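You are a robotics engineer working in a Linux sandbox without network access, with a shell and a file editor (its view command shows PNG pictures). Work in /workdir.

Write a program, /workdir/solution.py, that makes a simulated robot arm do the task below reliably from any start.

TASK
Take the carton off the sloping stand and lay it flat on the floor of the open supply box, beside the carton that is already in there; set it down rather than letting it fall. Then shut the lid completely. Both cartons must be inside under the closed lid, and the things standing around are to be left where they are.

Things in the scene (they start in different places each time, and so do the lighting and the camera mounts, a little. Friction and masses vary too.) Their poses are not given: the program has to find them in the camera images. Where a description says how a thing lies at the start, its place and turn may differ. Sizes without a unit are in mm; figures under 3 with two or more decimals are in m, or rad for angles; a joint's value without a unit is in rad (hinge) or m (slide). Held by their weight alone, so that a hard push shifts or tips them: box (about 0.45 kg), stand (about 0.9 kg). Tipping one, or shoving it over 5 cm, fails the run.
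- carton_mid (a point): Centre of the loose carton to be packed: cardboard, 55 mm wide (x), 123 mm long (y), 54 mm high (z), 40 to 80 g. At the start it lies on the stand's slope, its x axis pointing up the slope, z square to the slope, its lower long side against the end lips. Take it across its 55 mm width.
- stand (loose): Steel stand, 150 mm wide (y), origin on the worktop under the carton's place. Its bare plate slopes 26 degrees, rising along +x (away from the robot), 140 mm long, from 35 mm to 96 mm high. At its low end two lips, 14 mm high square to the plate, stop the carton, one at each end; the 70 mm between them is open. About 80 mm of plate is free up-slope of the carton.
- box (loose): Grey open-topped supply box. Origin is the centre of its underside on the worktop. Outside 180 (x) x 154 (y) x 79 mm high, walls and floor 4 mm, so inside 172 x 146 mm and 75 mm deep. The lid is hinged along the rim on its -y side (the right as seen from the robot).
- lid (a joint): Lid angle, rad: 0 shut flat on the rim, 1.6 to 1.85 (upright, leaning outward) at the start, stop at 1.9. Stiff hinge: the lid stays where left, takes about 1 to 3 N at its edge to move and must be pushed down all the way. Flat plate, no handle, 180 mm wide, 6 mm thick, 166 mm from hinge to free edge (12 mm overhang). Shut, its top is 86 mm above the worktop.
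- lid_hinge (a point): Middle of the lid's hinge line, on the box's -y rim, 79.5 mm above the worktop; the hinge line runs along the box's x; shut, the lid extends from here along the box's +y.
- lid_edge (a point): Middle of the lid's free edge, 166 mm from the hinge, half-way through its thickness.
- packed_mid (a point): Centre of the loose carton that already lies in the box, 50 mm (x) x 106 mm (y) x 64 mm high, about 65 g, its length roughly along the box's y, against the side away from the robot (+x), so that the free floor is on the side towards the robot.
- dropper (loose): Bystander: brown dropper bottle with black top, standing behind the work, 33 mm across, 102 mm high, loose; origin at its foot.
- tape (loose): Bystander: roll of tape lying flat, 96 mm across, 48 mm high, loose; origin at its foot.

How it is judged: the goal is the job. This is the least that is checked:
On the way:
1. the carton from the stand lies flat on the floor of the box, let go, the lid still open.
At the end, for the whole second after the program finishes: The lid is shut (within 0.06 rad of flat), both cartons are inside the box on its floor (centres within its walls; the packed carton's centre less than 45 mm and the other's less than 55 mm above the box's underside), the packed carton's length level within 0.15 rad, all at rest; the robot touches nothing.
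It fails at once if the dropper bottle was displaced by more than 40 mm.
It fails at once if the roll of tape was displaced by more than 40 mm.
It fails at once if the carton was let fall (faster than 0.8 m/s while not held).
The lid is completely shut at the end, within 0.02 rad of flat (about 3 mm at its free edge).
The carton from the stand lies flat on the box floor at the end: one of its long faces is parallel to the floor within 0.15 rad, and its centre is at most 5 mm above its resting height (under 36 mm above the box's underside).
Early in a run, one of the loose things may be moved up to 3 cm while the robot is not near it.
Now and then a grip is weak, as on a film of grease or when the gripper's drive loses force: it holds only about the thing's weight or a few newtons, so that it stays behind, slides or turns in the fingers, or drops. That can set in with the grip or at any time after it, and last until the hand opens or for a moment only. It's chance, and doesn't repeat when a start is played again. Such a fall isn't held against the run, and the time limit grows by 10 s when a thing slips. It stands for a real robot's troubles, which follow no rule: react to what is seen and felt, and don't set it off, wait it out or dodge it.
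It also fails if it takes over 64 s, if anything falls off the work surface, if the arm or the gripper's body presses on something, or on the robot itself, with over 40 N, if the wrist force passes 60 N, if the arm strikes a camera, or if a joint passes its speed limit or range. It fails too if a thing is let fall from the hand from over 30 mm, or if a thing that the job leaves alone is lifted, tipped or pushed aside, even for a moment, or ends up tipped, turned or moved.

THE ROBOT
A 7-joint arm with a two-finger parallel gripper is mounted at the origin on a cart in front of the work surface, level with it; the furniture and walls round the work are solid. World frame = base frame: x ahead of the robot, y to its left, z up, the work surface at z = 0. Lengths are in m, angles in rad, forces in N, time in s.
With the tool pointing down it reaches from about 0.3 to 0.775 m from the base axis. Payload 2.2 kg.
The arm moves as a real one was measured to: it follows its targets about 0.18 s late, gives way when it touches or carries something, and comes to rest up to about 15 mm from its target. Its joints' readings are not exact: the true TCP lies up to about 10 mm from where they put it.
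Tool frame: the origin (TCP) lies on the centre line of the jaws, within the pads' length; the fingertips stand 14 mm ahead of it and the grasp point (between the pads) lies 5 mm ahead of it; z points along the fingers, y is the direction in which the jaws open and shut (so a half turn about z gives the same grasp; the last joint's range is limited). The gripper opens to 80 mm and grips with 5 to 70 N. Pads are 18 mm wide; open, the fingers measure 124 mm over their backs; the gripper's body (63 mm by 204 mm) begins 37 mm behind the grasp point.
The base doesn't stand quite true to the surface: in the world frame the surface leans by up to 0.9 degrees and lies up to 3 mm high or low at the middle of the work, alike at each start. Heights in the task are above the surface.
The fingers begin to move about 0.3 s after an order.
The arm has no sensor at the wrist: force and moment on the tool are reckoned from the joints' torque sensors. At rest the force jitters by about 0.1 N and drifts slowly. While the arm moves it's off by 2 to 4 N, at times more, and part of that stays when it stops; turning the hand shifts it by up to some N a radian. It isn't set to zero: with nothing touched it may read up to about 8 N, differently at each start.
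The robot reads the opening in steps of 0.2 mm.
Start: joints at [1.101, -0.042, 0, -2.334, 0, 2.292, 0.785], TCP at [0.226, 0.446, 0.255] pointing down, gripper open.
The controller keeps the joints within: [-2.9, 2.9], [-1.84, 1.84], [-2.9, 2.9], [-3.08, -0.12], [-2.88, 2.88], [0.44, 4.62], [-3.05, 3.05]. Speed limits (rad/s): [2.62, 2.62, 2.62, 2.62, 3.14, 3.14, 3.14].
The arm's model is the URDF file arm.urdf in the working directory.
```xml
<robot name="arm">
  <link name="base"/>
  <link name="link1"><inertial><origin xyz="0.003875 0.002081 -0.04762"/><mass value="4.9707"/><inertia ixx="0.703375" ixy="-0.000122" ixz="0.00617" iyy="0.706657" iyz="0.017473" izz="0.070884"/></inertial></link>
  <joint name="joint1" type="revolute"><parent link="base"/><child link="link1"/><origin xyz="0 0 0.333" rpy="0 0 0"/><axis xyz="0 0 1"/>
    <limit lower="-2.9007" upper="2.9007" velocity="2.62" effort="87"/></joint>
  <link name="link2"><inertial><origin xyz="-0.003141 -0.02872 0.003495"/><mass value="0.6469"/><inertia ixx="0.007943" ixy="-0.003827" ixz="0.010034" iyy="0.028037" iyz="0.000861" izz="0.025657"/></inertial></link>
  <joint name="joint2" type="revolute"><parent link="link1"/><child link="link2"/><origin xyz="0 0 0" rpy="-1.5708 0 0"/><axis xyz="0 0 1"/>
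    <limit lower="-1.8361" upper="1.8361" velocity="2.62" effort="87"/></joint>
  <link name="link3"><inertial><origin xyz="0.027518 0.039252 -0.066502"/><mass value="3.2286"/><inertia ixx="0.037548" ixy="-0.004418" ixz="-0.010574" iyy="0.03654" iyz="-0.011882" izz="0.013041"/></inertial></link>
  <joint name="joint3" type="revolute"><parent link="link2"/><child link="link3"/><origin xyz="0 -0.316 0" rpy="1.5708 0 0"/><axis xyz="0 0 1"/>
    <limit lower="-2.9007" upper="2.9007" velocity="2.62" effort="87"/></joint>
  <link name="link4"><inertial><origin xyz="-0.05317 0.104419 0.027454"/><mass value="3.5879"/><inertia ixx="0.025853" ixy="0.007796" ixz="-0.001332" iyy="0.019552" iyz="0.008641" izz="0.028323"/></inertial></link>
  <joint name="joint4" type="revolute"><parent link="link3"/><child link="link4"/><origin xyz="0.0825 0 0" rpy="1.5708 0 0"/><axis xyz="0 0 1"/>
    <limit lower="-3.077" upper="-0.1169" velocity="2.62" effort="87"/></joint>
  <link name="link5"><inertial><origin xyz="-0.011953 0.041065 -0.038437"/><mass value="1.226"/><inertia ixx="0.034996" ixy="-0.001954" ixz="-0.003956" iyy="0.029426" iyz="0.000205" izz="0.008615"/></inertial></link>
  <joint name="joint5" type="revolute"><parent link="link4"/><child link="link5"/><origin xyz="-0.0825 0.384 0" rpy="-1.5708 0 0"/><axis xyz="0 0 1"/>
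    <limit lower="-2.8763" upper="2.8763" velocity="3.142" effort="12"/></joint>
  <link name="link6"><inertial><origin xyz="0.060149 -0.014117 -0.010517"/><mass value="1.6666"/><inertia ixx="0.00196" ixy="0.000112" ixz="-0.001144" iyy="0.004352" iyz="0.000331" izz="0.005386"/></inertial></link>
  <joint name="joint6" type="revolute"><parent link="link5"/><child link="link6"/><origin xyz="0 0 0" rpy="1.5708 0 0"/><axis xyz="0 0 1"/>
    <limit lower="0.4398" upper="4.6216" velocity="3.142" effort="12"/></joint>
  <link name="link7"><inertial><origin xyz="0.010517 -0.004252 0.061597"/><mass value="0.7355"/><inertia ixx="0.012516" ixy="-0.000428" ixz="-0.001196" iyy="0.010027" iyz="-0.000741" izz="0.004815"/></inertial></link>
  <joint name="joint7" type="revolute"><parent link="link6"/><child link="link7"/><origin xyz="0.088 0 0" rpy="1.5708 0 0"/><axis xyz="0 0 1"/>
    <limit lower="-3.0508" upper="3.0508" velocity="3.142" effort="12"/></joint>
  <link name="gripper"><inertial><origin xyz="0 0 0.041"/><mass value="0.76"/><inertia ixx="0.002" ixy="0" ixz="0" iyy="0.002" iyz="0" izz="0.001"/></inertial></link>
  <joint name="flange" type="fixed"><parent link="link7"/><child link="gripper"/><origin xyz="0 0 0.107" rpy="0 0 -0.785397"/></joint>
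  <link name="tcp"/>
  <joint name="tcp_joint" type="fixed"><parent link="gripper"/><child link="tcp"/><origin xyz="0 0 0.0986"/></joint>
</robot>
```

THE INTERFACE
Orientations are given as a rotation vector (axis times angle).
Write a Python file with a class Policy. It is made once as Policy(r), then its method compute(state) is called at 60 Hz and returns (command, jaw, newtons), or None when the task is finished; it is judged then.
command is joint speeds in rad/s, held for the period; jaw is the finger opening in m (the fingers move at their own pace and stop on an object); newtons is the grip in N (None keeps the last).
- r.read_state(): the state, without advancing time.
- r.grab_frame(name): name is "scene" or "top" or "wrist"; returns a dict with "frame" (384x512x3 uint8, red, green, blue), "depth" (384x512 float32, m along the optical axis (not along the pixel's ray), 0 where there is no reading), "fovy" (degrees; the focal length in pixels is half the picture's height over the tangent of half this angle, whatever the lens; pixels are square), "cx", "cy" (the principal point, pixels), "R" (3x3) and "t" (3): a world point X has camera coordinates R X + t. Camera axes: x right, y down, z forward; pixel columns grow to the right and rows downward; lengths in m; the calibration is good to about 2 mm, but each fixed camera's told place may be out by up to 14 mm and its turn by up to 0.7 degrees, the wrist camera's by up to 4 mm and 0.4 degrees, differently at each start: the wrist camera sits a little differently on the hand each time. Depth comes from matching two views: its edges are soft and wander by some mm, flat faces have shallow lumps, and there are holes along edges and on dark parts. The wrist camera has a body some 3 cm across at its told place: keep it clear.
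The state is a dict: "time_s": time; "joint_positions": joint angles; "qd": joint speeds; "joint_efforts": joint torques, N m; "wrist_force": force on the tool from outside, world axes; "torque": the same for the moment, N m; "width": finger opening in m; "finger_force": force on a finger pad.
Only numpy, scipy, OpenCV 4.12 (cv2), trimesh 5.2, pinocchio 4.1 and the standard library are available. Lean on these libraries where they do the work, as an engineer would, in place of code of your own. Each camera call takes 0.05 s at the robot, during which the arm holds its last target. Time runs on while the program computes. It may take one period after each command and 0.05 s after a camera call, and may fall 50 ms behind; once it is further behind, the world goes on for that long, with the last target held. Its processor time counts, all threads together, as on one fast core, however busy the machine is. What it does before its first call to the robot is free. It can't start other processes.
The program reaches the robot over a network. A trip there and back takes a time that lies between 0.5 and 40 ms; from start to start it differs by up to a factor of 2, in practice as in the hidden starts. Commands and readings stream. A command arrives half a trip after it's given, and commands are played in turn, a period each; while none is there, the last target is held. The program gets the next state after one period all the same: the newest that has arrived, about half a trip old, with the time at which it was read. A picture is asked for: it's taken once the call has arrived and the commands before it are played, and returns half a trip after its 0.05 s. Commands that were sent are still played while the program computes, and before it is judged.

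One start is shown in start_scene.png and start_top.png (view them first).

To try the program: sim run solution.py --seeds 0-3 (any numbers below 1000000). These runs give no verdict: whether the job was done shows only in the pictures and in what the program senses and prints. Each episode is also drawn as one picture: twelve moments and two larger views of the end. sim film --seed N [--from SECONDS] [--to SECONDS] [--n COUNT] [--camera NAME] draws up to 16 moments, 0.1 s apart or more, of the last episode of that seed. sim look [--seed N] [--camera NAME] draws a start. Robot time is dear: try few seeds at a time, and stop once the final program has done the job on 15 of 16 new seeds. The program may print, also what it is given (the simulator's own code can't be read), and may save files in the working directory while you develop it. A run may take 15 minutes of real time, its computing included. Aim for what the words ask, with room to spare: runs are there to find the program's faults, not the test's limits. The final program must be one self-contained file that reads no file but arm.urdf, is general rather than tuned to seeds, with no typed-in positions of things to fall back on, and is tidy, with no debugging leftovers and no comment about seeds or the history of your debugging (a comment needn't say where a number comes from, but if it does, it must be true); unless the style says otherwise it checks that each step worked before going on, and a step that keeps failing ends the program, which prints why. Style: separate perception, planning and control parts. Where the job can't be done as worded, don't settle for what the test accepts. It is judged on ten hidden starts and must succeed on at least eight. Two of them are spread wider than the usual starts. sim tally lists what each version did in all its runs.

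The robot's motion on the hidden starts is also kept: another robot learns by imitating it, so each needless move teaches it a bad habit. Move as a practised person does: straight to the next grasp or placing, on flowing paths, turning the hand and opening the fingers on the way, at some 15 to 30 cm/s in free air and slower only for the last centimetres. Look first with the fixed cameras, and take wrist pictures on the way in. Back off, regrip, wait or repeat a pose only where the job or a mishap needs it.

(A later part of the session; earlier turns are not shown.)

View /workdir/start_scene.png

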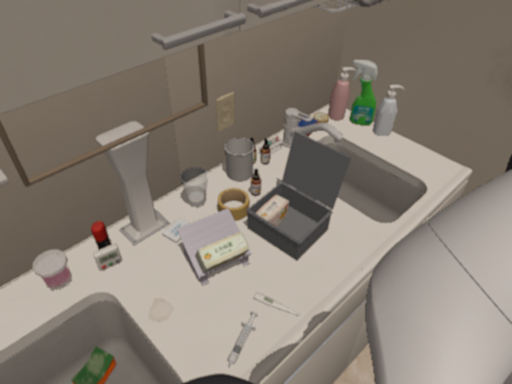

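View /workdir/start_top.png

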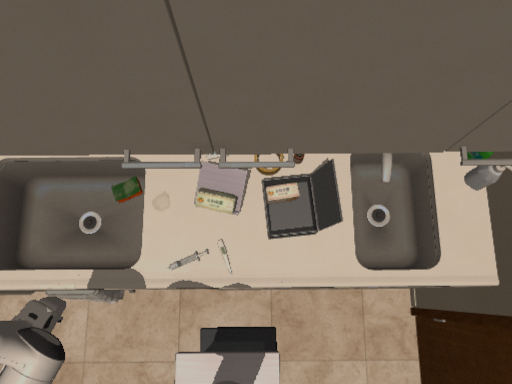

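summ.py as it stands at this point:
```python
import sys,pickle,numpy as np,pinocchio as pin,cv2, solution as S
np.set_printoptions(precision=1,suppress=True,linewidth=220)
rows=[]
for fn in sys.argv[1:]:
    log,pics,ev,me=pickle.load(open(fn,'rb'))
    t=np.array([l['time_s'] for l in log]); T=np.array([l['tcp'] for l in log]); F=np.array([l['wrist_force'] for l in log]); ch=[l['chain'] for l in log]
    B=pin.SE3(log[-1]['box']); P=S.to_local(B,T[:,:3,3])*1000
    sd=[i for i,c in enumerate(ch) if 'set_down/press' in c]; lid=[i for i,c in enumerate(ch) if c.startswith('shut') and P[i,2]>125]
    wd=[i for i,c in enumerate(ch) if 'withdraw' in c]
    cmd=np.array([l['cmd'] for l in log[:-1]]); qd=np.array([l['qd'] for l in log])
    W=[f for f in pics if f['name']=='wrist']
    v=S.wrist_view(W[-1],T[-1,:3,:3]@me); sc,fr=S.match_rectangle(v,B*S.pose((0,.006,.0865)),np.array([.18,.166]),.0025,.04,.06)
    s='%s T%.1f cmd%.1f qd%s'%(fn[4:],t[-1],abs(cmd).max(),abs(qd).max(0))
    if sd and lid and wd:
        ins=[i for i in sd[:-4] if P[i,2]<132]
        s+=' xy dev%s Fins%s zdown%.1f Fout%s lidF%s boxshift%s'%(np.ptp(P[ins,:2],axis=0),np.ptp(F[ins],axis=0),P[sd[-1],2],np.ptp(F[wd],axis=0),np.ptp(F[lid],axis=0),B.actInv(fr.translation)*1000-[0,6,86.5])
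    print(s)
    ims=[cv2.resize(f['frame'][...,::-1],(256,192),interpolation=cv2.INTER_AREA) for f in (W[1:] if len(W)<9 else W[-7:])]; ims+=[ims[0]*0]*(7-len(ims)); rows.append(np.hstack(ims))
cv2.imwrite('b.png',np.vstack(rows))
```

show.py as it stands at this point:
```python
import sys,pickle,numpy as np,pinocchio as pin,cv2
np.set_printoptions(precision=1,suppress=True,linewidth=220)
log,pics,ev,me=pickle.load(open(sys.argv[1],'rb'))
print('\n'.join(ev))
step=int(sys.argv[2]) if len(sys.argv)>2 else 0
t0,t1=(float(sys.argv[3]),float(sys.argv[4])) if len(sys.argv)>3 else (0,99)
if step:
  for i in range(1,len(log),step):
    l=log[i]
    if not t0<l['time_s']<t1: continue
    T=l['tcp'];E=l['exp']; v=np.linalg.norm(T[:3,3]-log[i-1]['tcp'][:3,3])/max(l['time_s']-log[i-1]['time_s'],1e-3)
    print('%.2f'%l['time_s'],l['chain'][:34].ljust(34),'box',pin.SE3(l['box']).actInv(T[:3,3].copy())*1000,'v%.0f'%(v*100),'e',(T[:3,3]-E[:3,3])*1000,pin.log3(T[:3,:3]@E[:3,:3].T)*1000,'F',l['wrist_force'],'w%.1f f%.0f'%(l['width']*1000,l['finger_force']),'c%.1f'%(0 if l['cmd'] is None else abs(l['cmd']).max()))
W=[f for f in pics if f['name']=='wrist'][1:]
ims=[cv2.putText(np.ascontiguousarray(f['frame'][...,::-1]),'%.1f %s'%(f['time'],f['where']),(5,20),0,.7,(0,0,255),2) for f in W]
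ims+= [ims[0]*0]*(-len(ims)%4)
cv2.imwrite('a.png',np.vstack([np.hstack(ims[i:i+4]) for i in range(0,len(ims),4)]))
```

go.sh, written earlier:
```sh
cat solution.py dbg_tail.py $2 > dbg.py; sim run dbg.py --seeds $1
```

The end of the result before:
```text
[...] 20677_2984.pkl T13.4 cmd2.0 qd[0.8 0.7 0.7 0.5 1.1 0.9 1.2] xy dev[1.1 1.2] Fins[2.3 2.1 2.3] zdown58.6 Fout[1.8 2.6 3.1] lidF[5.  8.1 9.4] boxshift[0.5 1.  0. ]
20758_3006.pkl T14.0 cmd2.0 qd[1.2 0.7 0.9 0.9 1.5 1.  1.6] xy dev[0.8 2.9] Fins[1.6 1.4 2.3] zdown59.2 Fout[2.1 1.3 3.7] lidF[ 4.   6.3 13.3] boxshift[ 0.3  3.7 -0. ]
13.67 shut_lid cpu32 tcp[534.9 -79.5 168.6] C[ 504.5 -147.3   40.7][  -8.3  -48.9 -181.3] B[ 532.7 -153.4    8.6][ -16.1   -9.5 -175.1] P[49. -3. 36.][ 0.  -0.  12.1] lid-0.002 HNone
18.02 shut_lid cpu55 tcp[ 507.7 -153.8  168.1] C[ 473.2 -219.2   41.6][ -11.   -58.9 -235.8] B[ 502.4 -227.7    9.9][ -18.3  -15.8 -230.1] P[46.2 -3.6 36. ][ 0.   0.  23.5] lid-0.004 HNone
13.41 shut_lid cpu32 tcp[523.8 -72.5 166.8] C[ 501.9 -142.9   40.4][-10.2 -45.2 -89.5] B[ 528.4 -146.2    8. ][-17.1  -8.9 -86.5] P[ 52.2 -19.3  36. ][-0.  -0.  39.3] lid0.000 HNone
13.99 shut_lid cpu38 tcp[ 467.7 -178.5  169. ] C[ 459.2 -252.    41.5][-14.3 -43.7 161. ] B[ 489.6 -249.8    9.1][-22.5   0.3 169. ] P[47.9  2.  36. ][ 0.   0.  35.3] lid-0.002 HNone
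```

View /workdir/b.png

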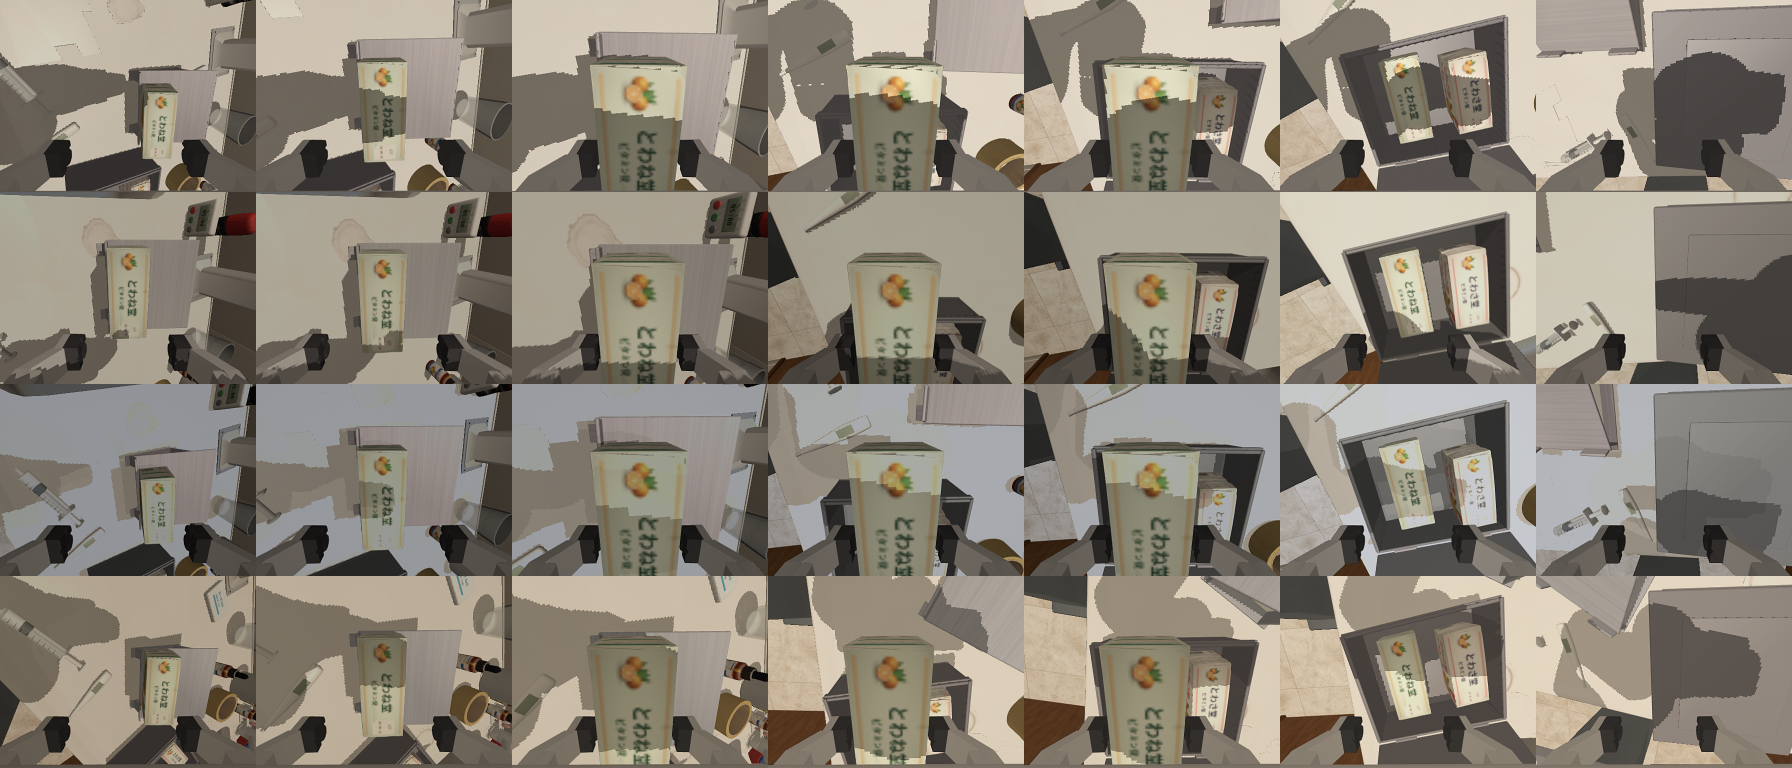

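```bash
cd /workdir && cat > inj5.py <<'E'

_Q=Policy
class Policy(_Q):
    """Test only: fakes a bump while the lid is pinched, and one while it is swept."""
    n=0; on=False
    def compute(s,st):
        st=dict(st); c=s.chain() if s.steps else ''
        if s.steps and s.scene.box is not None:
            p=s.scene.box.actInv(s.arm.tcp.translation)
            if 'shut_lid' in c and 'overlook' not in c and ((s.n==0 and st['width']<.008 and p[1]>-.085) or (s.n==1 and p[2]<.2)):
                st['wrist_force']=st['wrist_force']+[0,-30,0]; s.on=True
            if c=='' and s.on: s.n+=1; s.on=False
        return _Q.compute(s,st)
E
mv d/r_* old/; bash go.sh 4 inj5.py; python summ.py d/r_*; python show.py d/r_* | tail -6 | cut -c1-200; sim tally | tail -3
```

```text
seed 4: ran (20.12 s, 0.05 s of it while the program computed)
  peaks (forces smoothed over 0.04 s; joint_speed as a share of its limit): {'wrist_N': 12.43, 'joint_speed': 0.45}
  printed:
    11.4 s: the hand bumped into something
    16.1 s: the hand bumped into something
    18.4 s: the lid is not to be seen
    Giving up: shut_lid went wrong 3 times
    d/r_20867_3075.pkl mount [-1.2  0.2 -3.6] lid 1.5506145165152296
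seed 4 drawn, picture: /workdir/pics/film_52_4.png
1 run
20867_3075.pkl T18.8 cmd2.0 qd[1.1 0.7 0.8 0.6 1.  0.6 1.4] xy dev[0.4 2.5] Fins[ 3.9  2.6 10.2] zdown61.4 Fout[2.3 2.7 4.4] lidF[ 6.  34.6  9.7] boxshift[ 0. -4.  0.]
5.47 carry cpu92 tcp[ 598.3 -139.6  169.2] C[564.1  99.2  81.8][  15.1 -495.9 -185.9] B[ 630.8 -242.3   10. ][ -16.5  -12.7 -156.6] P[49.  -0.5 36. ][ 0.  -0.   8.5] lid1.671 H[-0.4  0.  25.3][3136.6 
6.16 carry cpu61 tcp[ 601.8 -212.3  167.6] C[564.1  99.2  81.8][  15.1 -495.9 -185.9] B[ 629.8 -242.7    8.8][ -20.1  -11.4 -167.3] P[49.2 -3.  36. ][ 0. -0. 38.] lid1.671 H[-0.4  0.  25.4][3137.6   -
9.11 withdraw cpu78 tcp[ 598.8 -232.5  172.4] C[ 601.7 -238.2   40.7][ -13.1  -48.9 -164.3] B[ 629.6 -244.1    8.5][ -20.2  -10.7 -163.4] P[49.2 -3.  36. ][ 0. -0. 38.] lid1.671 HNone
13.53 overlook_lid cpu58 tcp[ 593.7 -229.9  296.9] C[ 601.7 -238.2   40.7][ -13.1  -48.9 -164.3] B[ 631.  -245.9    8.6][ -17.8  -10.3 -130.2] P[49.2 -3.  36. ][ 0. -0. 38.] lid1.551 HNone
17.57 overlook_lid cpu56 tcp[ 606.1 -204.2  294.3] C[ 601.7 -238.2   40.7][ -13.1  -48.9 -164.3] B[ 631.  -245.9    8.6][ -17.8  -10.3 -130.2] P[49.2 -3.  36. ][ 0. -0. 38.] lid1.551 HNone
18.42 overlook_lid cpu55 tcp[ 580.  -305.7  298.9] C[ 601.7 -238.2   40.7][ -13.1  -48.9 -164.3] B[ 631.  -245.9    8.6][ -17.8  -10.3 -130.2] P[49.2 -3.  36. ][ 0. -0. 38.] lid1.551 HNone
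version 13, dbg.py: 5 runs, on seeds 2-3,6,10,102; peak wrist force 12 N, highest fall 1 mm, largest shift of a thing to be left alone 0 mm
version 14, dbg.py: 1 runs, on seeds 4; peak wrist force 12 N, highest fall 0 mm, largest shift of a thing to be left alone 0 mm
The program as it stands hasn't run.
```

View /workdir/a.png

```bash
cd /workdir && python show.py d/r_* 5 6.5 19 | tail -n +11 | cut -c1-190; python - <<'E'
import pickle,glob,numpy as np,solution as S
log,pics,ev,me=pickle.load(open(glob.glob('d/r_*')[0],'rb'))
B=S.pin.SE3(log[-1]['box'])
for f in pics[-3:]:
    l=min(log,key=lambda l:abs(l['time_s']-f['time'])); T=S.pin.SE3(l['tcp'])
    v=S.wrist_view(f,T.rotation@me); al=v.without(T*S.pose((0,0,-.02)),(.035,.075,.038))
    w=S.find_worktop(v,B); print(w is not None, S.find_box(v,al,w,B,.06,.18), S.lid_angle(v,al,B))
E
```

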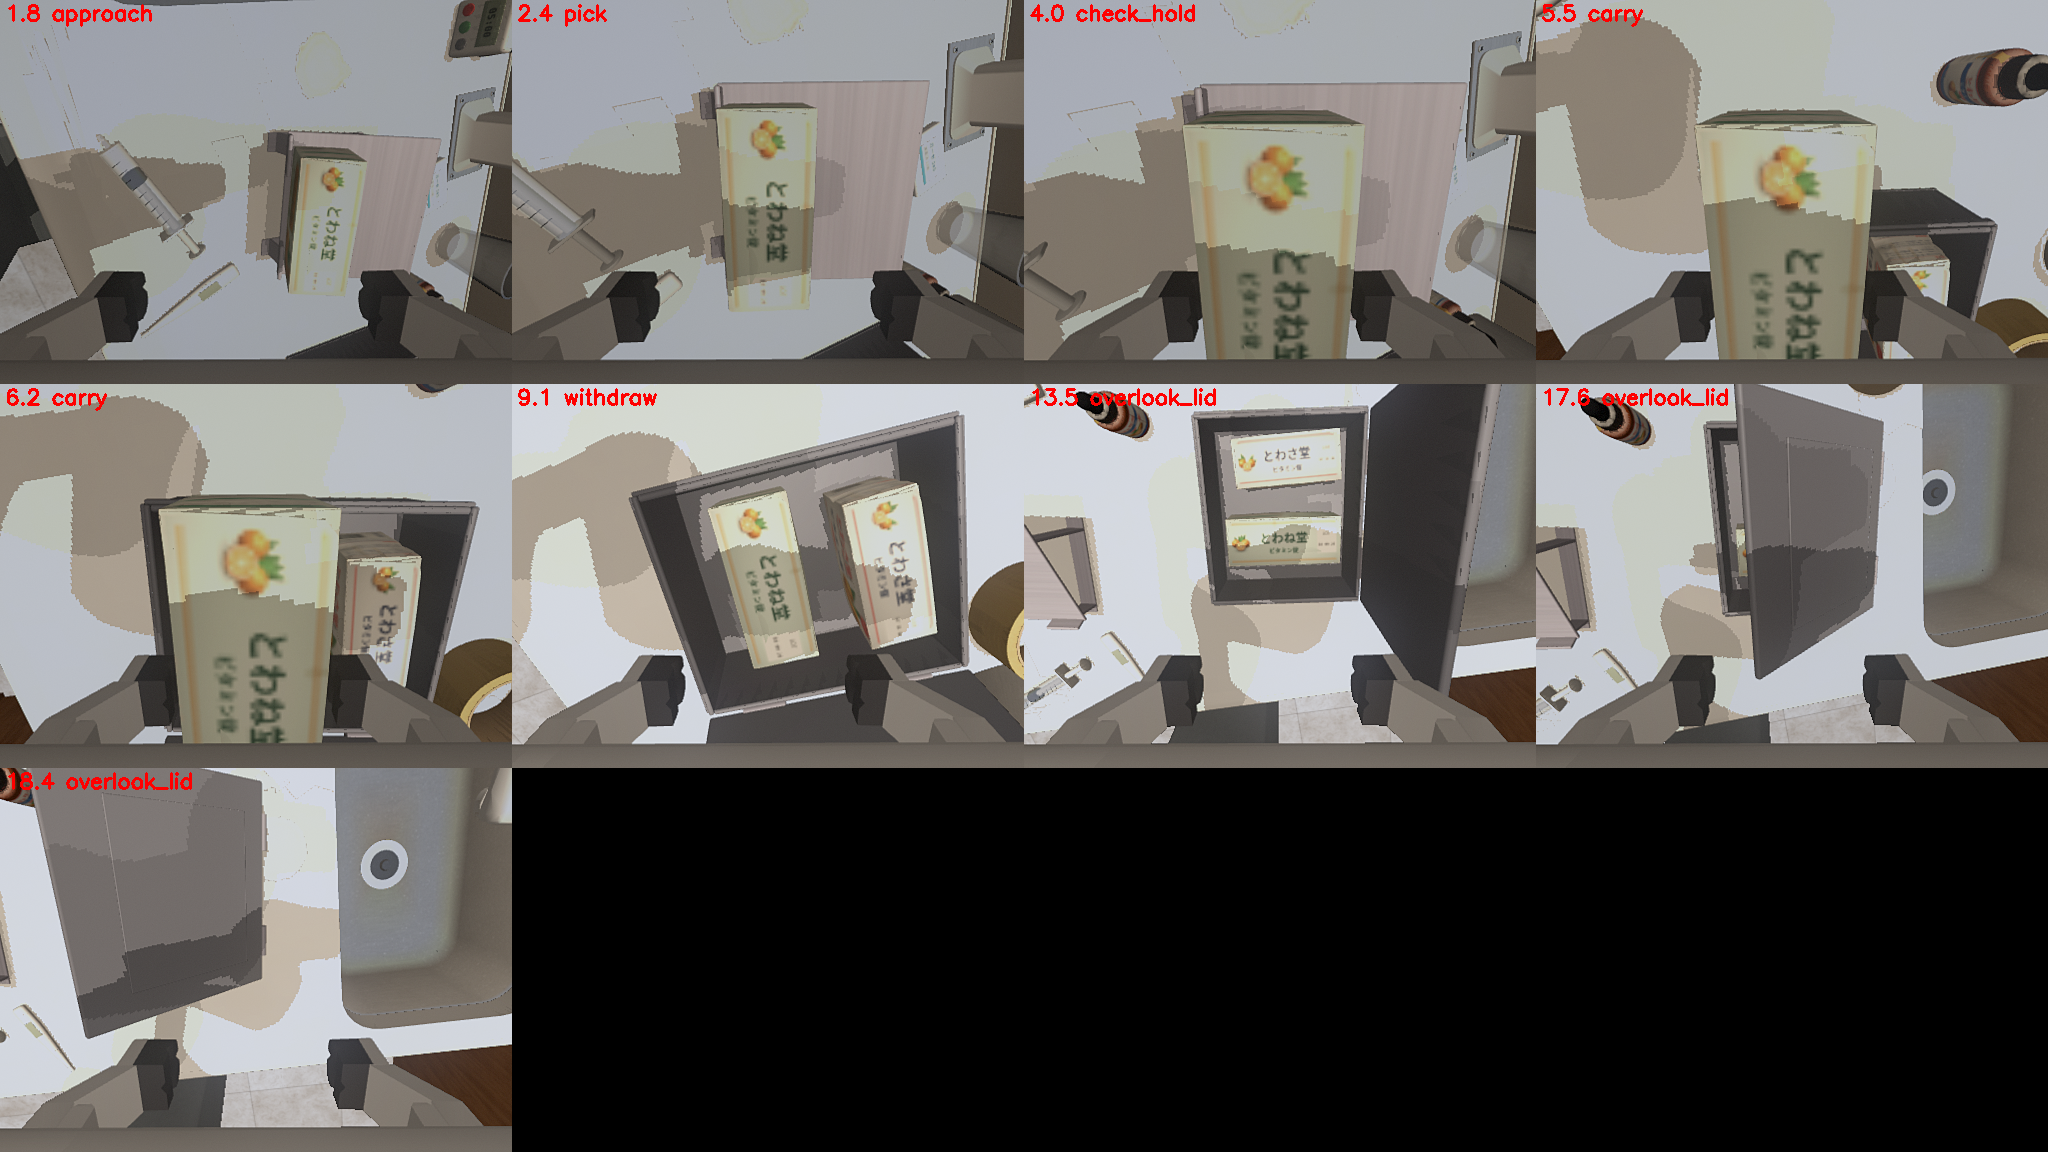

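```text
6.53 pack/set_down/press/move/wait      box [-30.6   0.3 140.6] v5 e [-1.2 -1.3 -0.5] [-2.9 -4.1 -3.7] F [-1.8 -1.3  0.7] w55.5 f5 c0.2
6.61 pack/set_down/press/move/wait      box [-30.5   0.3 135.9] v6 e [-0.7 -0.5  0.7] [-1.8 -4.9 -6.5] F [-1.8 -1.5  1.3] w54.6 f55 c0.3
6.69 pack/set_down/press/move/wait      box [-30.3   1.1 129.4] v9 e [-0.2  0.6  1.6] [-1.8 -5.  -7.1] F [-0.8 -1.8  0.5] w54.6 f55 c0.3
6.78 pack/set_down/press/move/wait      box [-30.4   1.8 120.7] v11 e [0.  1.4 1.7] [-1.9 -4.3 -3.8] F [-0.8 -1.   0.6] w54.6 f55 c0.3
6.86 pack/set_down/press/move/wait      box [-30.5   1.9 110.6] v13 e [-0.   1.6  1.1] [-1.9 -3.2 -0.8] F [-0.9 -0.9  0. ] w54.6 f55 c0.2
6.94 pack/set_down/press/move/wait      box [-30.6   1.4  99.9] v13 e [-0.2  1.1  0.1] [-1.6 -2.3  0.2] F [-0.9 -1.1  0.2] w54.6 f55 c0.2
7.03 pack/set_down/press/move/wait      box [-30.6   0.6  89.2] v13 e [-0.3  0.3 -0.8] [-1.2 -1.9 -0. ] F [-1.8 -0.8 -0.2] w54.6 f55 c0.1
7.11 pack/set_down/press/move/wait      box [-30.5  -0.1  79.4] v11 e [-0.3 -0.4 -1.3] [-0.9 -2.  -0.4] F [-1.2 -1.1 -0.4] w54.6 f55 c0.1
7.19 pack/set_down/press/move/wait      box [-30.3  -0.4  71.6] v8 e [-0.1 -0.7 -1.4] [-0.7 -2.4 -0.2] F [-0.5 -1.1 -0.8] w54.6 f55 c0.1
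7.28 pack/set_down/press/move/wait      box [-30.3  -0.2  66.6] v5 e [-0.1 -0.6 -0.8] [-0.3 -2.8 -0. ] F [-0.5 -1.  -0.3] w54.6 f55 c0.1
7.36 pack/set_down/press/move/wait      box [-30.6   0.2  63.5] v3 e [-0.2 -0.1  0.2] [-0.1 -2.4  0.5] F [-0.1 -0.4 -0.2] w54.6 f55 c0.1
7.44 pack/set_down/press/wait           box [-30.6   0.3  61.7] v1 e [-0.3 -0.   1.6] [-0.5 -2.6  0.9] F [-1.4 -1.1  2.5] w54.6 f55 c0.1
7.53 pack/set_down/press/wait           box [-30.6   0.1  61.4] v0 e [-0.3 -0.2  4.1] [-0.6 -2.7  1. ] F [-1.5 -0.6  2.9] w54.6 f55 c0.1
7.61 pack/set_down/press/wait           box [-30.6   0.1  61.4] v0 e [-0.3 -0.1  6.5] [-0.6 -2.6  0.9] F [-2.5  0.   5. ] w54.6 f55 c0.1
7.69 pack/set_down/press/wait           box [-30.6   0.1  61.3] v0 e [-0.3 -0.1  8.3] [-0.4 -2.6  0.8] F [-2.8  0.1  6.3] w54.6 f55 c0.1
7.78 pack/set_down/press/wait           box [-30.6   0.1  61.3] v0 e [-0.3 -0.   9.4] [-0.3 -2.6  0.8] F [-3.6  0.2  7.7] w54.6 f55 c0.1
7.86 pack/set_down/press/wait           box [-30.6   0.1  61.3] v0 e [-0.4 -0.   9.9] [-0.3 -2.5  0.8] F [-3.9  0.5  9.3] w54.6 f55 c0.1
7.94 pack/set_down/let_go/wait          box [-30.6   0.1  61.2] v0 e [-0.4 -0.  10.2] [-0.3 -2.5  0.8] F [-4.3  0.7 10.7] w54.6 f55 c0.0
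8.03 pack/set_down/let_go/wait          box [-30.7   0.1  61.2] v0 e [-0.4 -0.  10.2] [-0.3 -2.4  0.8] F [-4.7  0.9 11.7] w54.6 f55 c0.2
8.11 pack/set_down/let_go/wait          box [-30.7   0.1  61.2] v0 e [-0.4 -0.  10. ] [-0.3 -2.3  0.8] F [-4.6  0.9 11.7] w54.6 f55 c0.6
8.19 pack/set_down/let_go/wait          box [-30.6   0.1  61.2] v0 e [-0.3 -0.   8.5] [-0.3 -2.   0.9] F [-3.8  0.7  9.5] w54.6 f55 c0.1
8.28 pack/set_down/let_go/wait          box [-30.6   0.1  61.3] v0 e [-0.2 -0.   5.8] [-0.3 -1.4  1. ] F [ 0.2 -0.6  0.9] w55.2 f0 c0.2
8.36 pack/withdraw/move/wait            box [-31.5   0.3  60. ] v2 e [-0.9  0.3  1.9] [0.5 1.6 1.8] F [-0.7 -0.1 -0.1] w59.4 f0 c0.1
8.44 pack/withdraw/move/wait            box [-32.    0.5  58.4] v2 e [-1.3  0.6 -1.4] [1.2 3.8 1.8] F [-0.6  0.2 -0.3] w60.6 f0 c0.4
8.53 pack/withdraw/move/wait            box [-32.1   0.5  57.9] v0 e [-1.3  0.6 -3.3] [1.2 3.9 1.8] F [-0.6 -0.1 -0.5] w60.6 f0 c0.5
8.61 pack/withdraw/move/wait            box [-31.4   0.4  59.5] v4 e [-0.7  0.3 -4.5] [0.3 1.3 1.1] F [-0.9 -0.4 -2.1] w60.8 f0 c0.5
8.69 pack/withdraw/move/wait            box [-29.2  -0.1  65.3] v10 e [ 1.4 -0.6 -4.8] [-2.9 -6.7 -1.3] F [-0.8 -0.9 -2.9] w60.8 f0 c0.7
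8.78 pack/withdraw/move/wait            box [-27.5  -0.6  77. ] v17 e [ 3.  -1.5 -4.2] [ -4.8 -12.7  -6.4] F [-1.5 -1.2 -3.1] w60.8 f0 c0.8
8.86 pack/withdraw/move/wait            box [-27.3  -0.6  94.6] v24 e [ 3.  -1.8 -2.7] [ -3.7 -13.2 -18.5] F [-1.8 -1.7 -2.9] w60.8 f0 c0.7
8.94 pack/withdraw/move/wait            box [-28.1  -0.3 116.6] v28 e [ 1.9 -1.8 -0.5] [ -1.8 -10.3 -33. ] F [-2.1 -1.4 -2.1] w60.8 f0 c0.8
9.03 pack/withdraw/move/wait            box [-29.1   0.3 140.4] v29 e [ 0.8 -1.5  1.6] [ -0.2  -6.5 -40.3] F [-1.6 -0.4 -1.8] w60.8 f0 c0.6
9.11 shut_lid/move/wait                 box [-30.5   3.1 164.3] v28 e [-0.4 -0.5  2.5] [  1.9  -2.3 -39.2] F [-1.5 -0.1 -0.6] w60.8 f0 c0.6
9.25 shut_lid/move/wait                 box [-30.8   5.8 201.1] v22 e [-0.3  1.4  4.4] [  3.5  -1.1 -31.3] F [-2.  -0.2 -0. ] w60.8 f0 c0.6
9.33 shut_lid/move/wait                 box [-30.7   6.2 217.2] v18 e [-0.1  1.3  2.3] [  1.9  -1.5 -16.9] F [-2.4  0.4 -1.5] w60.8 f0 c1.3
9.42 shut_lid/move/wait                 box [-30.3   4.  232.1] v18 e [-0.  -0.2 -0. ] [ -0.2  -0.2 -11.8] F [-2.8  1.3 -0.5] w60.8 f0 c1.8
9.50 shut_lid/move/wait                 box [-29.7  -0.9 244.7] v15 e [-0.3 -1.9 -2.1] [  3.5   2.9 -26.7] F [-2.4  1.4 -0.5] w59.9 f0 c1.7
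9.58 shut_lid/move/wait                 box [-28.4  -8.6 253.8] v14 e [-0.3 -3.6 -3.4] [  9.8   3.4 -55.4] F [-1.7  0.4 -1.2] w56.8 f0 c1.3
9.67 shut_lid/move/wait                 box [-26.9 -17.9 261.3] v15 e [-0.5 -4.6 -3.1] [ 14.    1.3 -79.9] F [-1.   2.3 -1. ] w56.1 f0 c1.1
9.75 shut_lid/move/wait                 box [-25.2 -27.4 268.1] v14 e [-0.5 -4.5 -1.7] [ 14.3  -0.8 -87.4] F [-2.2  1.4 -1.3] w55.9 f0 c1.2
9.83 shut_lid/move/wait                 box [-23.4 -36.5 274. ] v13 e [-0.5 -3.5 -0.5] [ 12.8  -1.4 -80.7] F [-1.5  2.1 -1.3] w55.9 f0 c1.3
9.92 shut_lid/move/wait                 box [-21.6 -45.7 278.7] v12 e [-0.5 -2.3 -0. ] [ 11.1  -0.4 -68.5] F [-3.   3.3 -0.4] w55.9 f0 c1.3
10.00 shut_lid/move/wait                 box [-19.9 -55.3 282.3] v13 e [-0.6 -1.5 -0.4] [ 10.2   1.4 -60.4] F [-2.6  3.2 -1.5] w55.9 f0 c0.5
10.08 shut_lid/move/wait                 box [-18.1 -65.6 284.8] v13 e [-0.7 -1.3 -1.1] [ 10.    3.8 -60.5] F [-2.5  4.3 -0.6] w55.9 f0 c0.6
10.17 shut_lid/tip_lid/move/wait         box [-16.5 -76.2 285.2] v13 e [-0.6 -1.4 -1.6] [  7.6   6.4 -52.6] F [-2.4  3.1  0.8] w55.9 f0 c0.7
10.25 shut_lid/tip_lid/move/wait         box [-14.9 -85.9 282.8] v11 e [-0.2 -1.4 -1.8] [ -0.8   8.5 -20.6] F [-2.6  2.7  0.4] w55.9 f0 c0.5
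10.33 shut_lid/tip_lid/move/wait         box [-13.7 -91.8 277.3] v10 e [ 0.3 -0.3 -1.7] [-7.7  9.6 18.8] F [-3.2  2.3  1.3] w55.9 f0 c0.4
10.42 shut_lid/tip_lid/wait              box [-12.2 -94.6 269.7] v10 e [ 1.2  0.6 -1.2] [-14.    5.6  47.8] F [-3.1  2.1  1.1] w55.9 f0 c0.3
10.50 shut_lid/tip_lid/wait              box [-11.3 -95.8 260.9] v11 e [ 1.4  0.7 -0.6] [-17.3   1.   50.6] F [-2.6  2.4  1.5] w55.2 f0 c0.1
10.58 shut_lid/tip_lid/wait              box [-11.3 -96.4 252.3] v10 e [ 0.7  0.5 -0.5] [-15.8  -1.9  42.5] F [-2.3  3.   0.1] w49.1 f0 c0.0
10.67 shut_lid/tip_lid/wait              box [-11.9 -96.8 245.5] v7 e [-0.5  0.  -0.7] [-12.3  -2.4  32.7] F [-2.1  2.7 -0.5] w41.1 f0 c0.6
10.75 shut_lid/tip_lid/wait              box [-12.4 -96.9 241.7] v3 e [-1.3 -0.2 -0.6] [-9.1 -0.5 26.2] F [-2.5  2.7 -0.4] w32.9 f0 c0.1
10.83 shut_lid/tip_lid/wait              box [-12.6 -96.7 240. ] v1 e [-1.5 -0.1 -0.4] [-7.6  1.8 23.2] F [-2.6  2.8 -0.3] w24.5 f0 c0.0
10.92 shut_lid/tip_lid/move/wait         box [-12.5 -96.5 239.3] v0 e [-1.5  0.  -0.2] [-6.9  2.8 21.1] F [-2.8  2.   0.9] w16.1 f1 c0.0
11.00 shut_lid/tip_lid/move/wait         box [-12.4 -96.6 239.5] v0 e [-1.4 -0.1  0.4] [-6.9  2.6 19. ] F [-2.9  1.8  0.1] w8.0 f1 c0.9
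11.08 shut_lid/tip_lid/move/wait         box [-12.2 -96.1 239.5] v1 e [-1.1  0.1  0.5] [-4.9  2.2 16.6] F [-4.1  2.3  0.1] w5.7 f30 c0.6
11.17 shut_lid/tip_lid/move/wait         box [-11.1 -94.6 239.6] v3 e [-0.1 -0.1  0.6] [-3.5  0.9 20.6] F [-4.6  0.8  0.6] w5.7 f30 c0.9
11.25 shut_lid/tip_lid/move/wait         box [ -9.7 -90.7 240. ] v7 e [ 1.3 -0.5  1. ] [-7.3  0.2 25.2] F [-5.4  1.5  1.4] w5.7 f30 c1.0
11.33 shut_lid/tip_lid/move/wait         box [ -9.  -82.6 240.7] v11 e [2.2 0.6 1.8] [-14.4   0.1  27.7] F [ -4.6 -28.4   1.9] w5.7 f30 c0.9
11.42                                    box [ -9.1 -71.8 241.1] v14 e [2.6 2.7 2.5] [-21.4  -0.5  27.4] F [-4.4  3.1  1.7] w5.7 f30 c0.3
11.50                                    box [ -9.4 -61.1 240.7] v11 e [2.6 4.9 2.6] [-28.6  -1.4  23.2] F [-2.1  4.8  1.3] w5.7 f30 c2.0
11.58                                    box [ -9.9 -55.7 240.2] v3 e [2.  6.1 2.2] [-28.1  -2.8   9.4] F [-2.8  5.4  2. ] w5.7 f30 c2.0
11.67                                    box [-10.7 -57.9 240.3] v5 e [0.7 5.5 1.7] [-16.6  -3.2  -4.8] F [0.1 5.8 0.2] w5.7 f30 c0.4
11.75 shut_lid/overlook_lid/let_go/wait  box [-10.7 -64.2 240.7] v9 e [-0.1  3.9  1.3] [12.4 -2.3 -2.3] F [-1.2  3.1 -0.4] w6.0 f30 c0.4
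11.83 shut_lid/overlook_lid/let_go/wait  box [-10.  -72.8 241. ] v11 e [-0.7 -0.6  0.9] [29.7 -2.4  7.2] F [-1.7  2.4  0.1] w6.0 f30 c1.1
11.92 shut_lid/overlook_lid/let_go/wait  box [ -9.6 -79.2 241. ] v5 e [-1.2 -4.6  0.4] [24.4 -2.   9.2] F [-2.   3.5  1.2] w5.7 f30 c0.3
12.00 shut_lid/overlook_lid/let_go/wait  box [ -9.2 -79.  241. ] v3 e [-0.7 -3.4  0.2] [16.  -0.6  7.2] F [-2.2  3.6 -0.7] w6.0 f7 c0.1
12.08 shut_lid/overlook_lid/let_go/wait  box [ -7.9 -76.  240.5] v4 e [ 1.  -0.2 -0.4] [6.1 0.3 5.7] F [-1.2  2.2 -0.9] w11.3 f0 c0.1
12.17 shut_lid/overlook_lid/let_go/wait  box [ -7.1 -72.9 239.7] v3 e [ 2.4  3.  -1.4] [2.7 0.1 5.6] F [-1.2  3.2 -0.8] w19.0 f0 c0.3
12.25 shut_lid/overlook_lid/let_go/wait  box [ -7.1 -72.2 239.3] v1 e [ 2.5  3.7 -1.8] [2.5 0.7 5.7] F [-1.2  3.3 -1.2] w27.4 f0 c0.1
12.33 shut_lid/overlook_lid/let_go/wait  box [ -7.6 -73.7 239.3] v3 e [ 1.8  2.3 -1.8] [2.3 0.7 3.3] F [-0.9  3.6 -0.5] w35.6 f0 c0.0
12.42 shut_lid/overlook_lid/let_go/wait  box [ -8.4 -76.  239.2] v3 e [ 0.7  0.1 -1.8] [ 2.2  0.7 -0.3] F [-1.2  4.2 -0.6] w44.0 f0 c0.1
12.50 shut_lid/overlook_lid/move/wait    box [ -8.8 -77.4 239.2] v1 e [ 0.  -1.1 -1.8] [ 2.2  0.7 -2.4] F [-1.1  3.9 -0.8] w52.2 f0 c0.1
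12.58 shut_lid/overlook_lid/move/wait    box [ -8.8 -77.3 239.2] v0 e [ 0.1 -1.  -1.8] [ 2.2  0.7 -2.2] F [-1.   4.1 -1. ] w55.2 f0 c0.2
12.67 shut_lid/overlook_lid/move/wait    box [ -8.6 -76.9 239.2] v0 e [ 0.3 -0.7 -2. ] [ 2.2  0.7 -1.6] F [-1.1  4.2 -0.7] w55.9 f0 c0.4
12.75 shut_lid/overlook_lid/move/wait    box [ -8.5 -76.5 240. ] v2 e [ 0.6 -0.3 -2.6] [ 1.9 -0.  -0.9] F [-1.2  3.7 -1.4] w55.9 f0 c0.3
12.83 shut_lid/overlook_lid/move/wait    box [ -8.7 -76.2 243.9] v7 e [ 0.7  0.  -3.2] [ 2.9 -0.3 -0.4] F [-1.1  3.  -2.9] w55.9 f0 c0.4
12.92 shut_lid/overlook_lid/move/wait    box [ -8.8 -75.6 252.5] v12 e [ 1.   0.5 -2.7] [ 5.2 -0.3  0.6] F [-2.5  2.9 -2.4] w55.9 f0 c0.3
13.00 shut_lid/overlook_lid/move/wait    box [ -9.2 -74.9 264.5] v15 e [ 1.3  0.5 -1.3] [6.5 0.4 3.7] F [-1.8  2.3 -1.5] w55.9 f0 c1.8
13.08 shut_lid/overlook_lid/move/wait    box [-10.4 -72.  276.6] v14 e [ 1.3 -0.4  0.6] [4.5 1.5 7.4] F [-1.7  1.5 -0.1] w55.9 f0 c0.6
13.17 shut_lid/overlook_lid/move/wait    box [-12.5 -64.5 285.3] v15 e [ 1.6 -1.2  2.3] [ 0.5 -0.6  7.5] F [-2.1  1.5  0.7] w55.9 f0 c0.4
13.25 shut_lid/overlook_lid/move/wait    box [-16.3 -51.9 289.5] v18 e [ 1.6 -0.9  2.6] [-1.  -4.4  3.9] F [-1.2  1.4  0.6] w55.9 f0 c0.3
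13.33 shut_lid/overlook_lid/arrive/wait  box [-21.6 -36.1 290.4] v21 e [0.9 0.2 1.6] [ 0.4 -6.5  0.3] F [-1.7  2.3  0.1] w55.9 f0 c0.3
13.42 shut_lid/overlook_lid/arrive/wait  box [-27.4 -19.3 289.8] v21 e [0.1 1.4 0.3] [ 2.2 -5.7 -1.1] F [-2.3  2.8 -0.7] w55.9 f0 c0.2
13.50 shut_lid/overlook_lid/arrive/wait  box [-32.8  -3.2 289.1] v19 e [-0.6  2.5 -0.8] [ 3.9 -3.3 -1.5] F [-2.4  2.5 -1. ] w55.9 f0 c0.1
13.64 shut_lid/move/wait                 box [-39.4  18.4 288.6] v8 e [-0.6  3.8 -1.3] [ 6.2  0.3 -2.1] F [-1.6  4.4 -0.2] w55.9 f0 c0.4
13.72 shut_lid/move/wait                 box [-40.1  21.7 288.7] v2 e [-0.1  2.1 -1.1] [ 5.8 -0.  -1.5] F [-1.2  3.4 -0.1] w55.9 f0 c0.7
13.81 shut_lid/move/wait                 box [-40.1  21.8 288.7] v1 e [ 0.1  1.1 -1.1] [ 5.5 -0.2 -0.9] F [-1.4  3.5 -0.8] w55.9 f0 c0.6
13.89 shut_lid/move/wait                 box [-39.8  17.9 289.1] v8 e [-1.   1.4 -0.9] [5.6 3.4 0.6] F [-1.7  5.9 -0.7] w55.9 f0 c0.6
13.97 shut_lid/move/wait                 box [-37.3   7.5 289.8] v17 e [-2.1  1.7 -0.3] [8.2 7.5 2.1] F [-2.1  5.5 -1. ] w55.9 f0 c0.5
14.06 shut_lid/move/wait                 box [-31.3  -9.1 290.8] v24 e [-1.5  0.9  0.5] [8.3 6.5 6.8] F [-2.8  4.   0.3] w55.9 f0 c0.3
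14.14 shut_lid/move/wait                 box [-23.7 -28.4 290.9] v25 e [ 0.2 -0.7  0.9] [ 4.4  2.7 12.4] F [-2.1  3.1  0.1] w55.9 f0 c0.2
14.22 shut_lid/tip_lid/move/wait         box [-17.8 -46.5 288.9] v21 e [ 1.6 -2.1  0.6] [ 0.3  0.6 14.4] F [-1.3  4.1 -0.4] w55.9 f0 c0.2
14.31 shut_lid/tip_lid/move/wait         box [-15.  -60.6 284.1] v16 e [ 1.6 -2.7 -0.5] [-0.7  2.5 11.4] F [-2.1  3.5 -0.1] w55.9 f0 c1.2
14.39 shut_lid/tip_lid/wait              box [-14.4 -69.7 276.7] v13 e [ 0.5 -2.6 -1.5] [0.4 5.6 6.3] F [-2.1  3.1  0.2] w55.9 f0 c0.3
14.47 shut_lid/tip_lid/wait              box [-13.9 -74.7 268.2] v11 e [-0.2 -2.4 -1.5] [0.1 4.1 1.2] F [-1.7  3.2  0.1] w55.9 f0 c0.2
14.56 shut_lid/tip_lid/wait              box [-13.3 -76.9 259.6] v10 e [-0.6 -1.9 -0.8] [-0.6 -0.3 -3.4] F [-1.7  2.9  0.4] w54.4 f0 c0.1
14.64 shut_lid/tip_lid/wait              box [-12.9 -77.3 252. ] v8 e [-0.8 -1.1 -0. ] [-1.1 -3.2 -6. ] F [-2.1  3.1  0.3] w47.5 f0 c0.1
14.72 shut_lid/tip_lid/wait              box [-12.6 -76.9 246.5] v5 e [-1.  -0.2  0.6] [-1.8 -3.3 -5.4] F [-1.9  2.9 -0.3] w39.6 f0 c0.3
14.81 shut_lid/tip_lid/wait              box [-12.5 -76.4 243.5] v3 e [-1.   0.6  1. ] [-1.2 -1.  -3.4] F [-1.7  2.3  0.5] w31.2 f0 c0.0
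14.89 shut_lid/tip_lid/wait              box [-12.7 -76.2 241.8] v2 e [-1.3  1.   0.9] [-0.3  1.5 -2.2] F [-1.9  2.6  0.1] w22.8 f0 c0.1
14.97 shut_lid/tip_lid/move/wait         box [-12.8 -76.1 240.7] v1 e [-1.5  1.1  0.5] [ 0.2  3.1 -2.1] F [-1.3  2.2  0.2] w14.6 f0 c0.1
15.06 shut_lid/tip_lid/move/wait         box [-12.9 -76.1 240.1] v0 e [-1.5  1.1  0.3] [ 0.6  3.9 -2.1] F [-1.7  2.   0.2] w6.2 f0 c1.0
15.14 shut_lid/tip_lid/move/wait         box [-12.8 -76.  240.1] v1 e [-1.5  0.8  0.4] [ 2.6  3.2 -1.8] F [-3.1  1.1 -0. ] w5.7 f30 c0.7
15.22 shut_lid/tip_lid/move/wait         box [-11.8 -75.4 240.1] v2 e [-0.7 -0.6  0.6] [3.2 0.8 2.9] F [-3.8  0.9  1.5] w5.7 f30 c1.0
15.31 shut_lid/tip_lid/move/wait         box [-10.7 -71.6 240.1] v7 e [ 0.3 -1.3  1.2] [ 0.3 -1.5  8.1] F [-3.5  1.2  0.7] w5.7 f30 c1.0
15.39 shut_lid/tip_lid/move/wait         box [-10.  -63.5 239.9] v11 e [ 1.2 -0.2  1.8] [-7.2 -2.7 11.5] F [-4.5  2.1  2.4] w5.7 f30 c1.0
15.47 shut_lid/move/wait                 box [ -9.9 -52.8 238.9] v14 e [1.7 2.1 2.2] [-14.1  -3.3  12.8] F [-3.4  3.2  1.5] w5.7 f30 c0.9
15.56 shut_lid/move/wait                 box [-10.  -41.6 237.1] v13 e [1.9 4.1 2.3] [-16.9  -3.9  13.1] F [-3.   2.8  2.5] w5.7 f30 c1.0
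15.64 shut_lid/move/wait                 box [-10.1 -31.7 234.7] v12 e [1.9 4.5 2.7] [-16.2  -3.6  12.5] F [-4.3  4.5  6.3] w5.7 f30 c0.9
15.72 shut_lid/move/wait                 box [-10.1 -22.3 231.9] v12 e [1.8 3.9 3.8] [-13.8  -3.2  10.2] F [-2.3  4.   4.1] w6.0 f10 c0.7
15.81 shut_lid/move/wait                 box [-10.9 -14.5 226.6] v12 e [0.5 1.1 3.8] [-15.6  -0.1   4. ] F [-2.5  1.6  2.4] w11.3 f1 c0.4
15.89 shut_lid/move/wait                 box [-11.8  -7.1 218.1] v15 e [-1.1 -2.7  2. ] [-18.8   2.7  -4.6] F [-2.   1.5  1.5] w19.0 f1 c1.6
15.97 shut_lid/move/wait                 box [-12.    2.9 208. ] v18 e [-1.7 -4.9 -0.2] [-15.2   0.8 -12.8] F [-3.1  2.8 -0.2] w27.4 f1 c1.2
16.06 shut_lid/move/wait                 box [-11.6  15.3 198.2] v20 e [-1.3 -5.1 -0.9] [ -1.1  -5.5 -19.8] F [-2.6  1.7  0.9] w35.6 f1 c0.9
16.14                                    box [-11.2  29.4 189.3] v20 e [-0.6 -3.3 -0.2] [ 19.3 -10.9 -21.2] F [-3.9  1.9  1.4] w44.0 f1 c0.3
16.23                                    box [-11.1  42.1 181.5] v16 e [-0.1 -0.9  1. ] [ 34.8 -13.1 -18.2] F [-3.9  3.2  0.2] w52.2 f1 c0.8
16.31                                    box [-11.5  49.8 176.6] v6 e [-0.1  1.5  1. ] [ 43.6 -11.1 -10.4] F [-3.2  1.3 -1.9] w55.2 f0 c1.3
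16.39                                    box [-11.8  49.  176.6] v5 e [-0.3  2.6  0.2] [34.6 -5.2 -0.2] F [-2.5  2.6 -1.7] w55.9 f0 c0.5
16.48 shut_lid/overlook_lid/move/wait    box [-12.8  41.7 180.1] v12 e [-1.4  1.9 -0.9] [7.1 5.  4.7] F [-1.9  3.6 -0.9] w55.9 f0 c0.3
16.56 shut_lid/overlook_lid/move/wait    box [-13.6  34.3 184.7] v8 e [-2.2  0.9 -1. ] [-19.3  11.6   3.9] F [-2.   4.4 -1.7] w55.9 f0 c2.0
16.64 shut_lid/overlook_lid/move/wait    box [-13.1  31.6 187.6] v3 e [-1.6  1.2 -1.4] [-23.1  10.1   1.3] F [-1.8  4.5 -2.5] w55.9 f0 c0.5
16.73 shut_lid/overlook_lid/move/wait    box [-12.4  31.8 189.3] v3 e [-0.6  0.6 -2.4] [-14.1   5.2  -2.6] F [-1.5  3.6 -2.8] w55.9 f0 c0.5
16.81 shut_lid/overlook_lid/move/wait    box [-11.6  34.8 192.9] v8 e [ 0.6 -1.4 -2.7] [ 0.6 -2.2 -4.1] F [-1.9  2.3 -2.8] w55.9 f0 c0.4
16.89 shut_lid/overlook_lid/move/wait    box [-11.2  39.6 199.5] v11 e [ 1.5 -3.3 -2. ] [12.7 -8.7 -3.1] F [-3.1  1.8 -3.3] w55.9 f0 c0.7
16.98 shut_lid/overlook_lid/move/wait    box [-12.1  44.5 209.3] v15 e [ 1.  -3.8 -1.2] [17.7 -8.5 -1.4] F [-3.   2.  -2.4] w55.9 f0 c1.2
17.06 shut_lid/overlook_lid/move/wait    box [-13.8  48.9 222.5] v18 e [-0.3 -2.6 -0.7] [14.1 -1.5 -0.1] F [-2.9  3.  -2.5] w55.9 f0 c0.4
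17.14 shut_lid/overlook_lid/move/wait    box [-14.4  53.2 238. ] v20 e [-0.5  0.2 -0.2] [6.3 5.4 2.8] F [-3.1  2.9 -1.8] w55.9 f0 c0.5
17.23 shut_lid/overlook_lid/move/wait    box [-13.9  56.3 254.4] v20 e [0.3 2.9 0.1] [-2.9  8.4  5.5] F [-1.5  2.6 -2. ] w55.9 f0 c0.7
17.31 shut_lid/overlook_lid/move/wait    box [-13.7  56.2 269.2] v17 e [1.4 3.8 0.5] [-8.6  6.5  1.9] F [-2.1  4.9 -1. ] w55.9 f0 c1.1
17.39 shut_lid/overlook_lid/move/wait    box [-15.6  51.7 279.6] v13 e [1.8 2.5 0.6] [-6.2  3.1 -5.3] F [-0.3  5.2 -0.5] w55.9 f0 c1.0
17.48 shut_lid/overlook_lid/arrive/wait  box [-20.   43.8 284.7] v13 e [ 1.2  0.1 -0.2] [  6.1   0.6 -10.5] F [-0.   4.5 -0.8] w55.9 f0 c0.7
17.56 shut_lid/overlook_lid/arrive/wait  box [-26.   34.8 286.4] v13 e [ 0.1 -2.2 -1.1] [ 20.   -0.9 -10.7] F [-1.   4.2 -0.5] w55.9 f0 c0.3
17.70 shut_lid/overlook_lid/move/wait    box [-35.2  22.4 287.3] v8 e [-1.8 -4.7 -1.8] [30.8  1.6 -1.8] F [-1.2  2.9 -0.8] w55.9 f0 c0.1
17.78 shut_lid/overlook_lid/move/wait    box [-37.6  19.  287.6] v4 e [-1.2 -4.5 -1.9] [18.4  3.   3.4] F [-1.2  2.8 -1. ] w55.9 f0 c0.3
17.87 shut_lid/overlook_lid/move/wait    box [-38.4  17.7 287.6] v1 e [-0.1 -2.5 -2.1] [1.5 3.8 4. ] F [-0.9  4.1 -0.6] w55.9 f0 c0.4
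17.95 shut_lid/overlook_lid/move/wait    box [-38.8  15.5 287.9] v5 e [ 0.7  1.1 -2. ] [-7.9  3.8  1.7] F [-0.9  5.5 -0.8] w55.9 f0 c0.4
18.03 shut_lid/overlook_lid/move/wait    box [-39.4   8.  288.9] v12 e [ 0.7  3.7 -1.2] [-10.1   4.3   0.1] F [-1.4  4.7 -0.7] w55.9 f0 c0.4
18.12 shut_lid/overlook_lid/move/wait    box [-39.7  -5.7 290.1] v19 e [0.4 3.8 0. ] [-8.3  4.6  0.7] F [ 0.1  4.6 -0. ] w55.9 f0 c0.4
18.20 shut_lid/overlook_lid/arrive/wait  box [-39.9 -23.6 290.8] v23 e [-0.1  1.7  0.8] [-6.4  4.7  1.8] F [-1.7  2.8 -0.3] w55.9 f0 c0.3
18.28 shut_lid/overlook_lid/arrive/wait  box [-40.  -43.1 290.7] v24 e [-0.6 -1.1  0.7] [-5.1  4.7  2.1] F [-1.7  3.1 -1.4] w55.9 f0 c0.2
18.37 shut_lid/overlook_lid/arrive/wait  box [-40.  -61.6 289.9] v21 e [-0.9 -3.2 -0.1] [-4.7  5.   2.5] F [-0.6  2.2 -0.9] w55.9 f0 c0.1
18.51                                    box [-39.4 -82.9 288.8] v9 e [-0.  -3.2 -1.2] [-6.9  5.5  5. ] F [-2.   1.7 -0.8] w55.9 f0 c0.4
18.59                                    box [-38.8 -87.2 288.9] v3 e [ 0.8 -2.1 -1.1] [-8.   4.6  5.8] F [-1.9  2.3 -0.9] w55.9 f0 c0.7
18.68                                    box [-38.8 -87.5 289.3] v1 e [ 1.  -1.2 -0.6] [-7.6  3.2  4.4] F [-2.7  2.  -1. ] w55.9 f0 c0.2
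18.76                                    box [-38.3 -84.4 289.9] v6 e [ 1.5 -0.8  0.1] [-7.  -0.9  1.9] F [-2.8  1.6 -0.1] w55.9 f0 c0.1
True   R =
   0.991497    0.129893 -0.00787765
  -0.129725    0.991368   0.0189841
  0.0102755  -0.0178008    0.999789
  p =   0.631044  -0.245907 0.00863906
 1.5506145165152299
True None 0.7206230371629868
True None 0.7214257157224243
```

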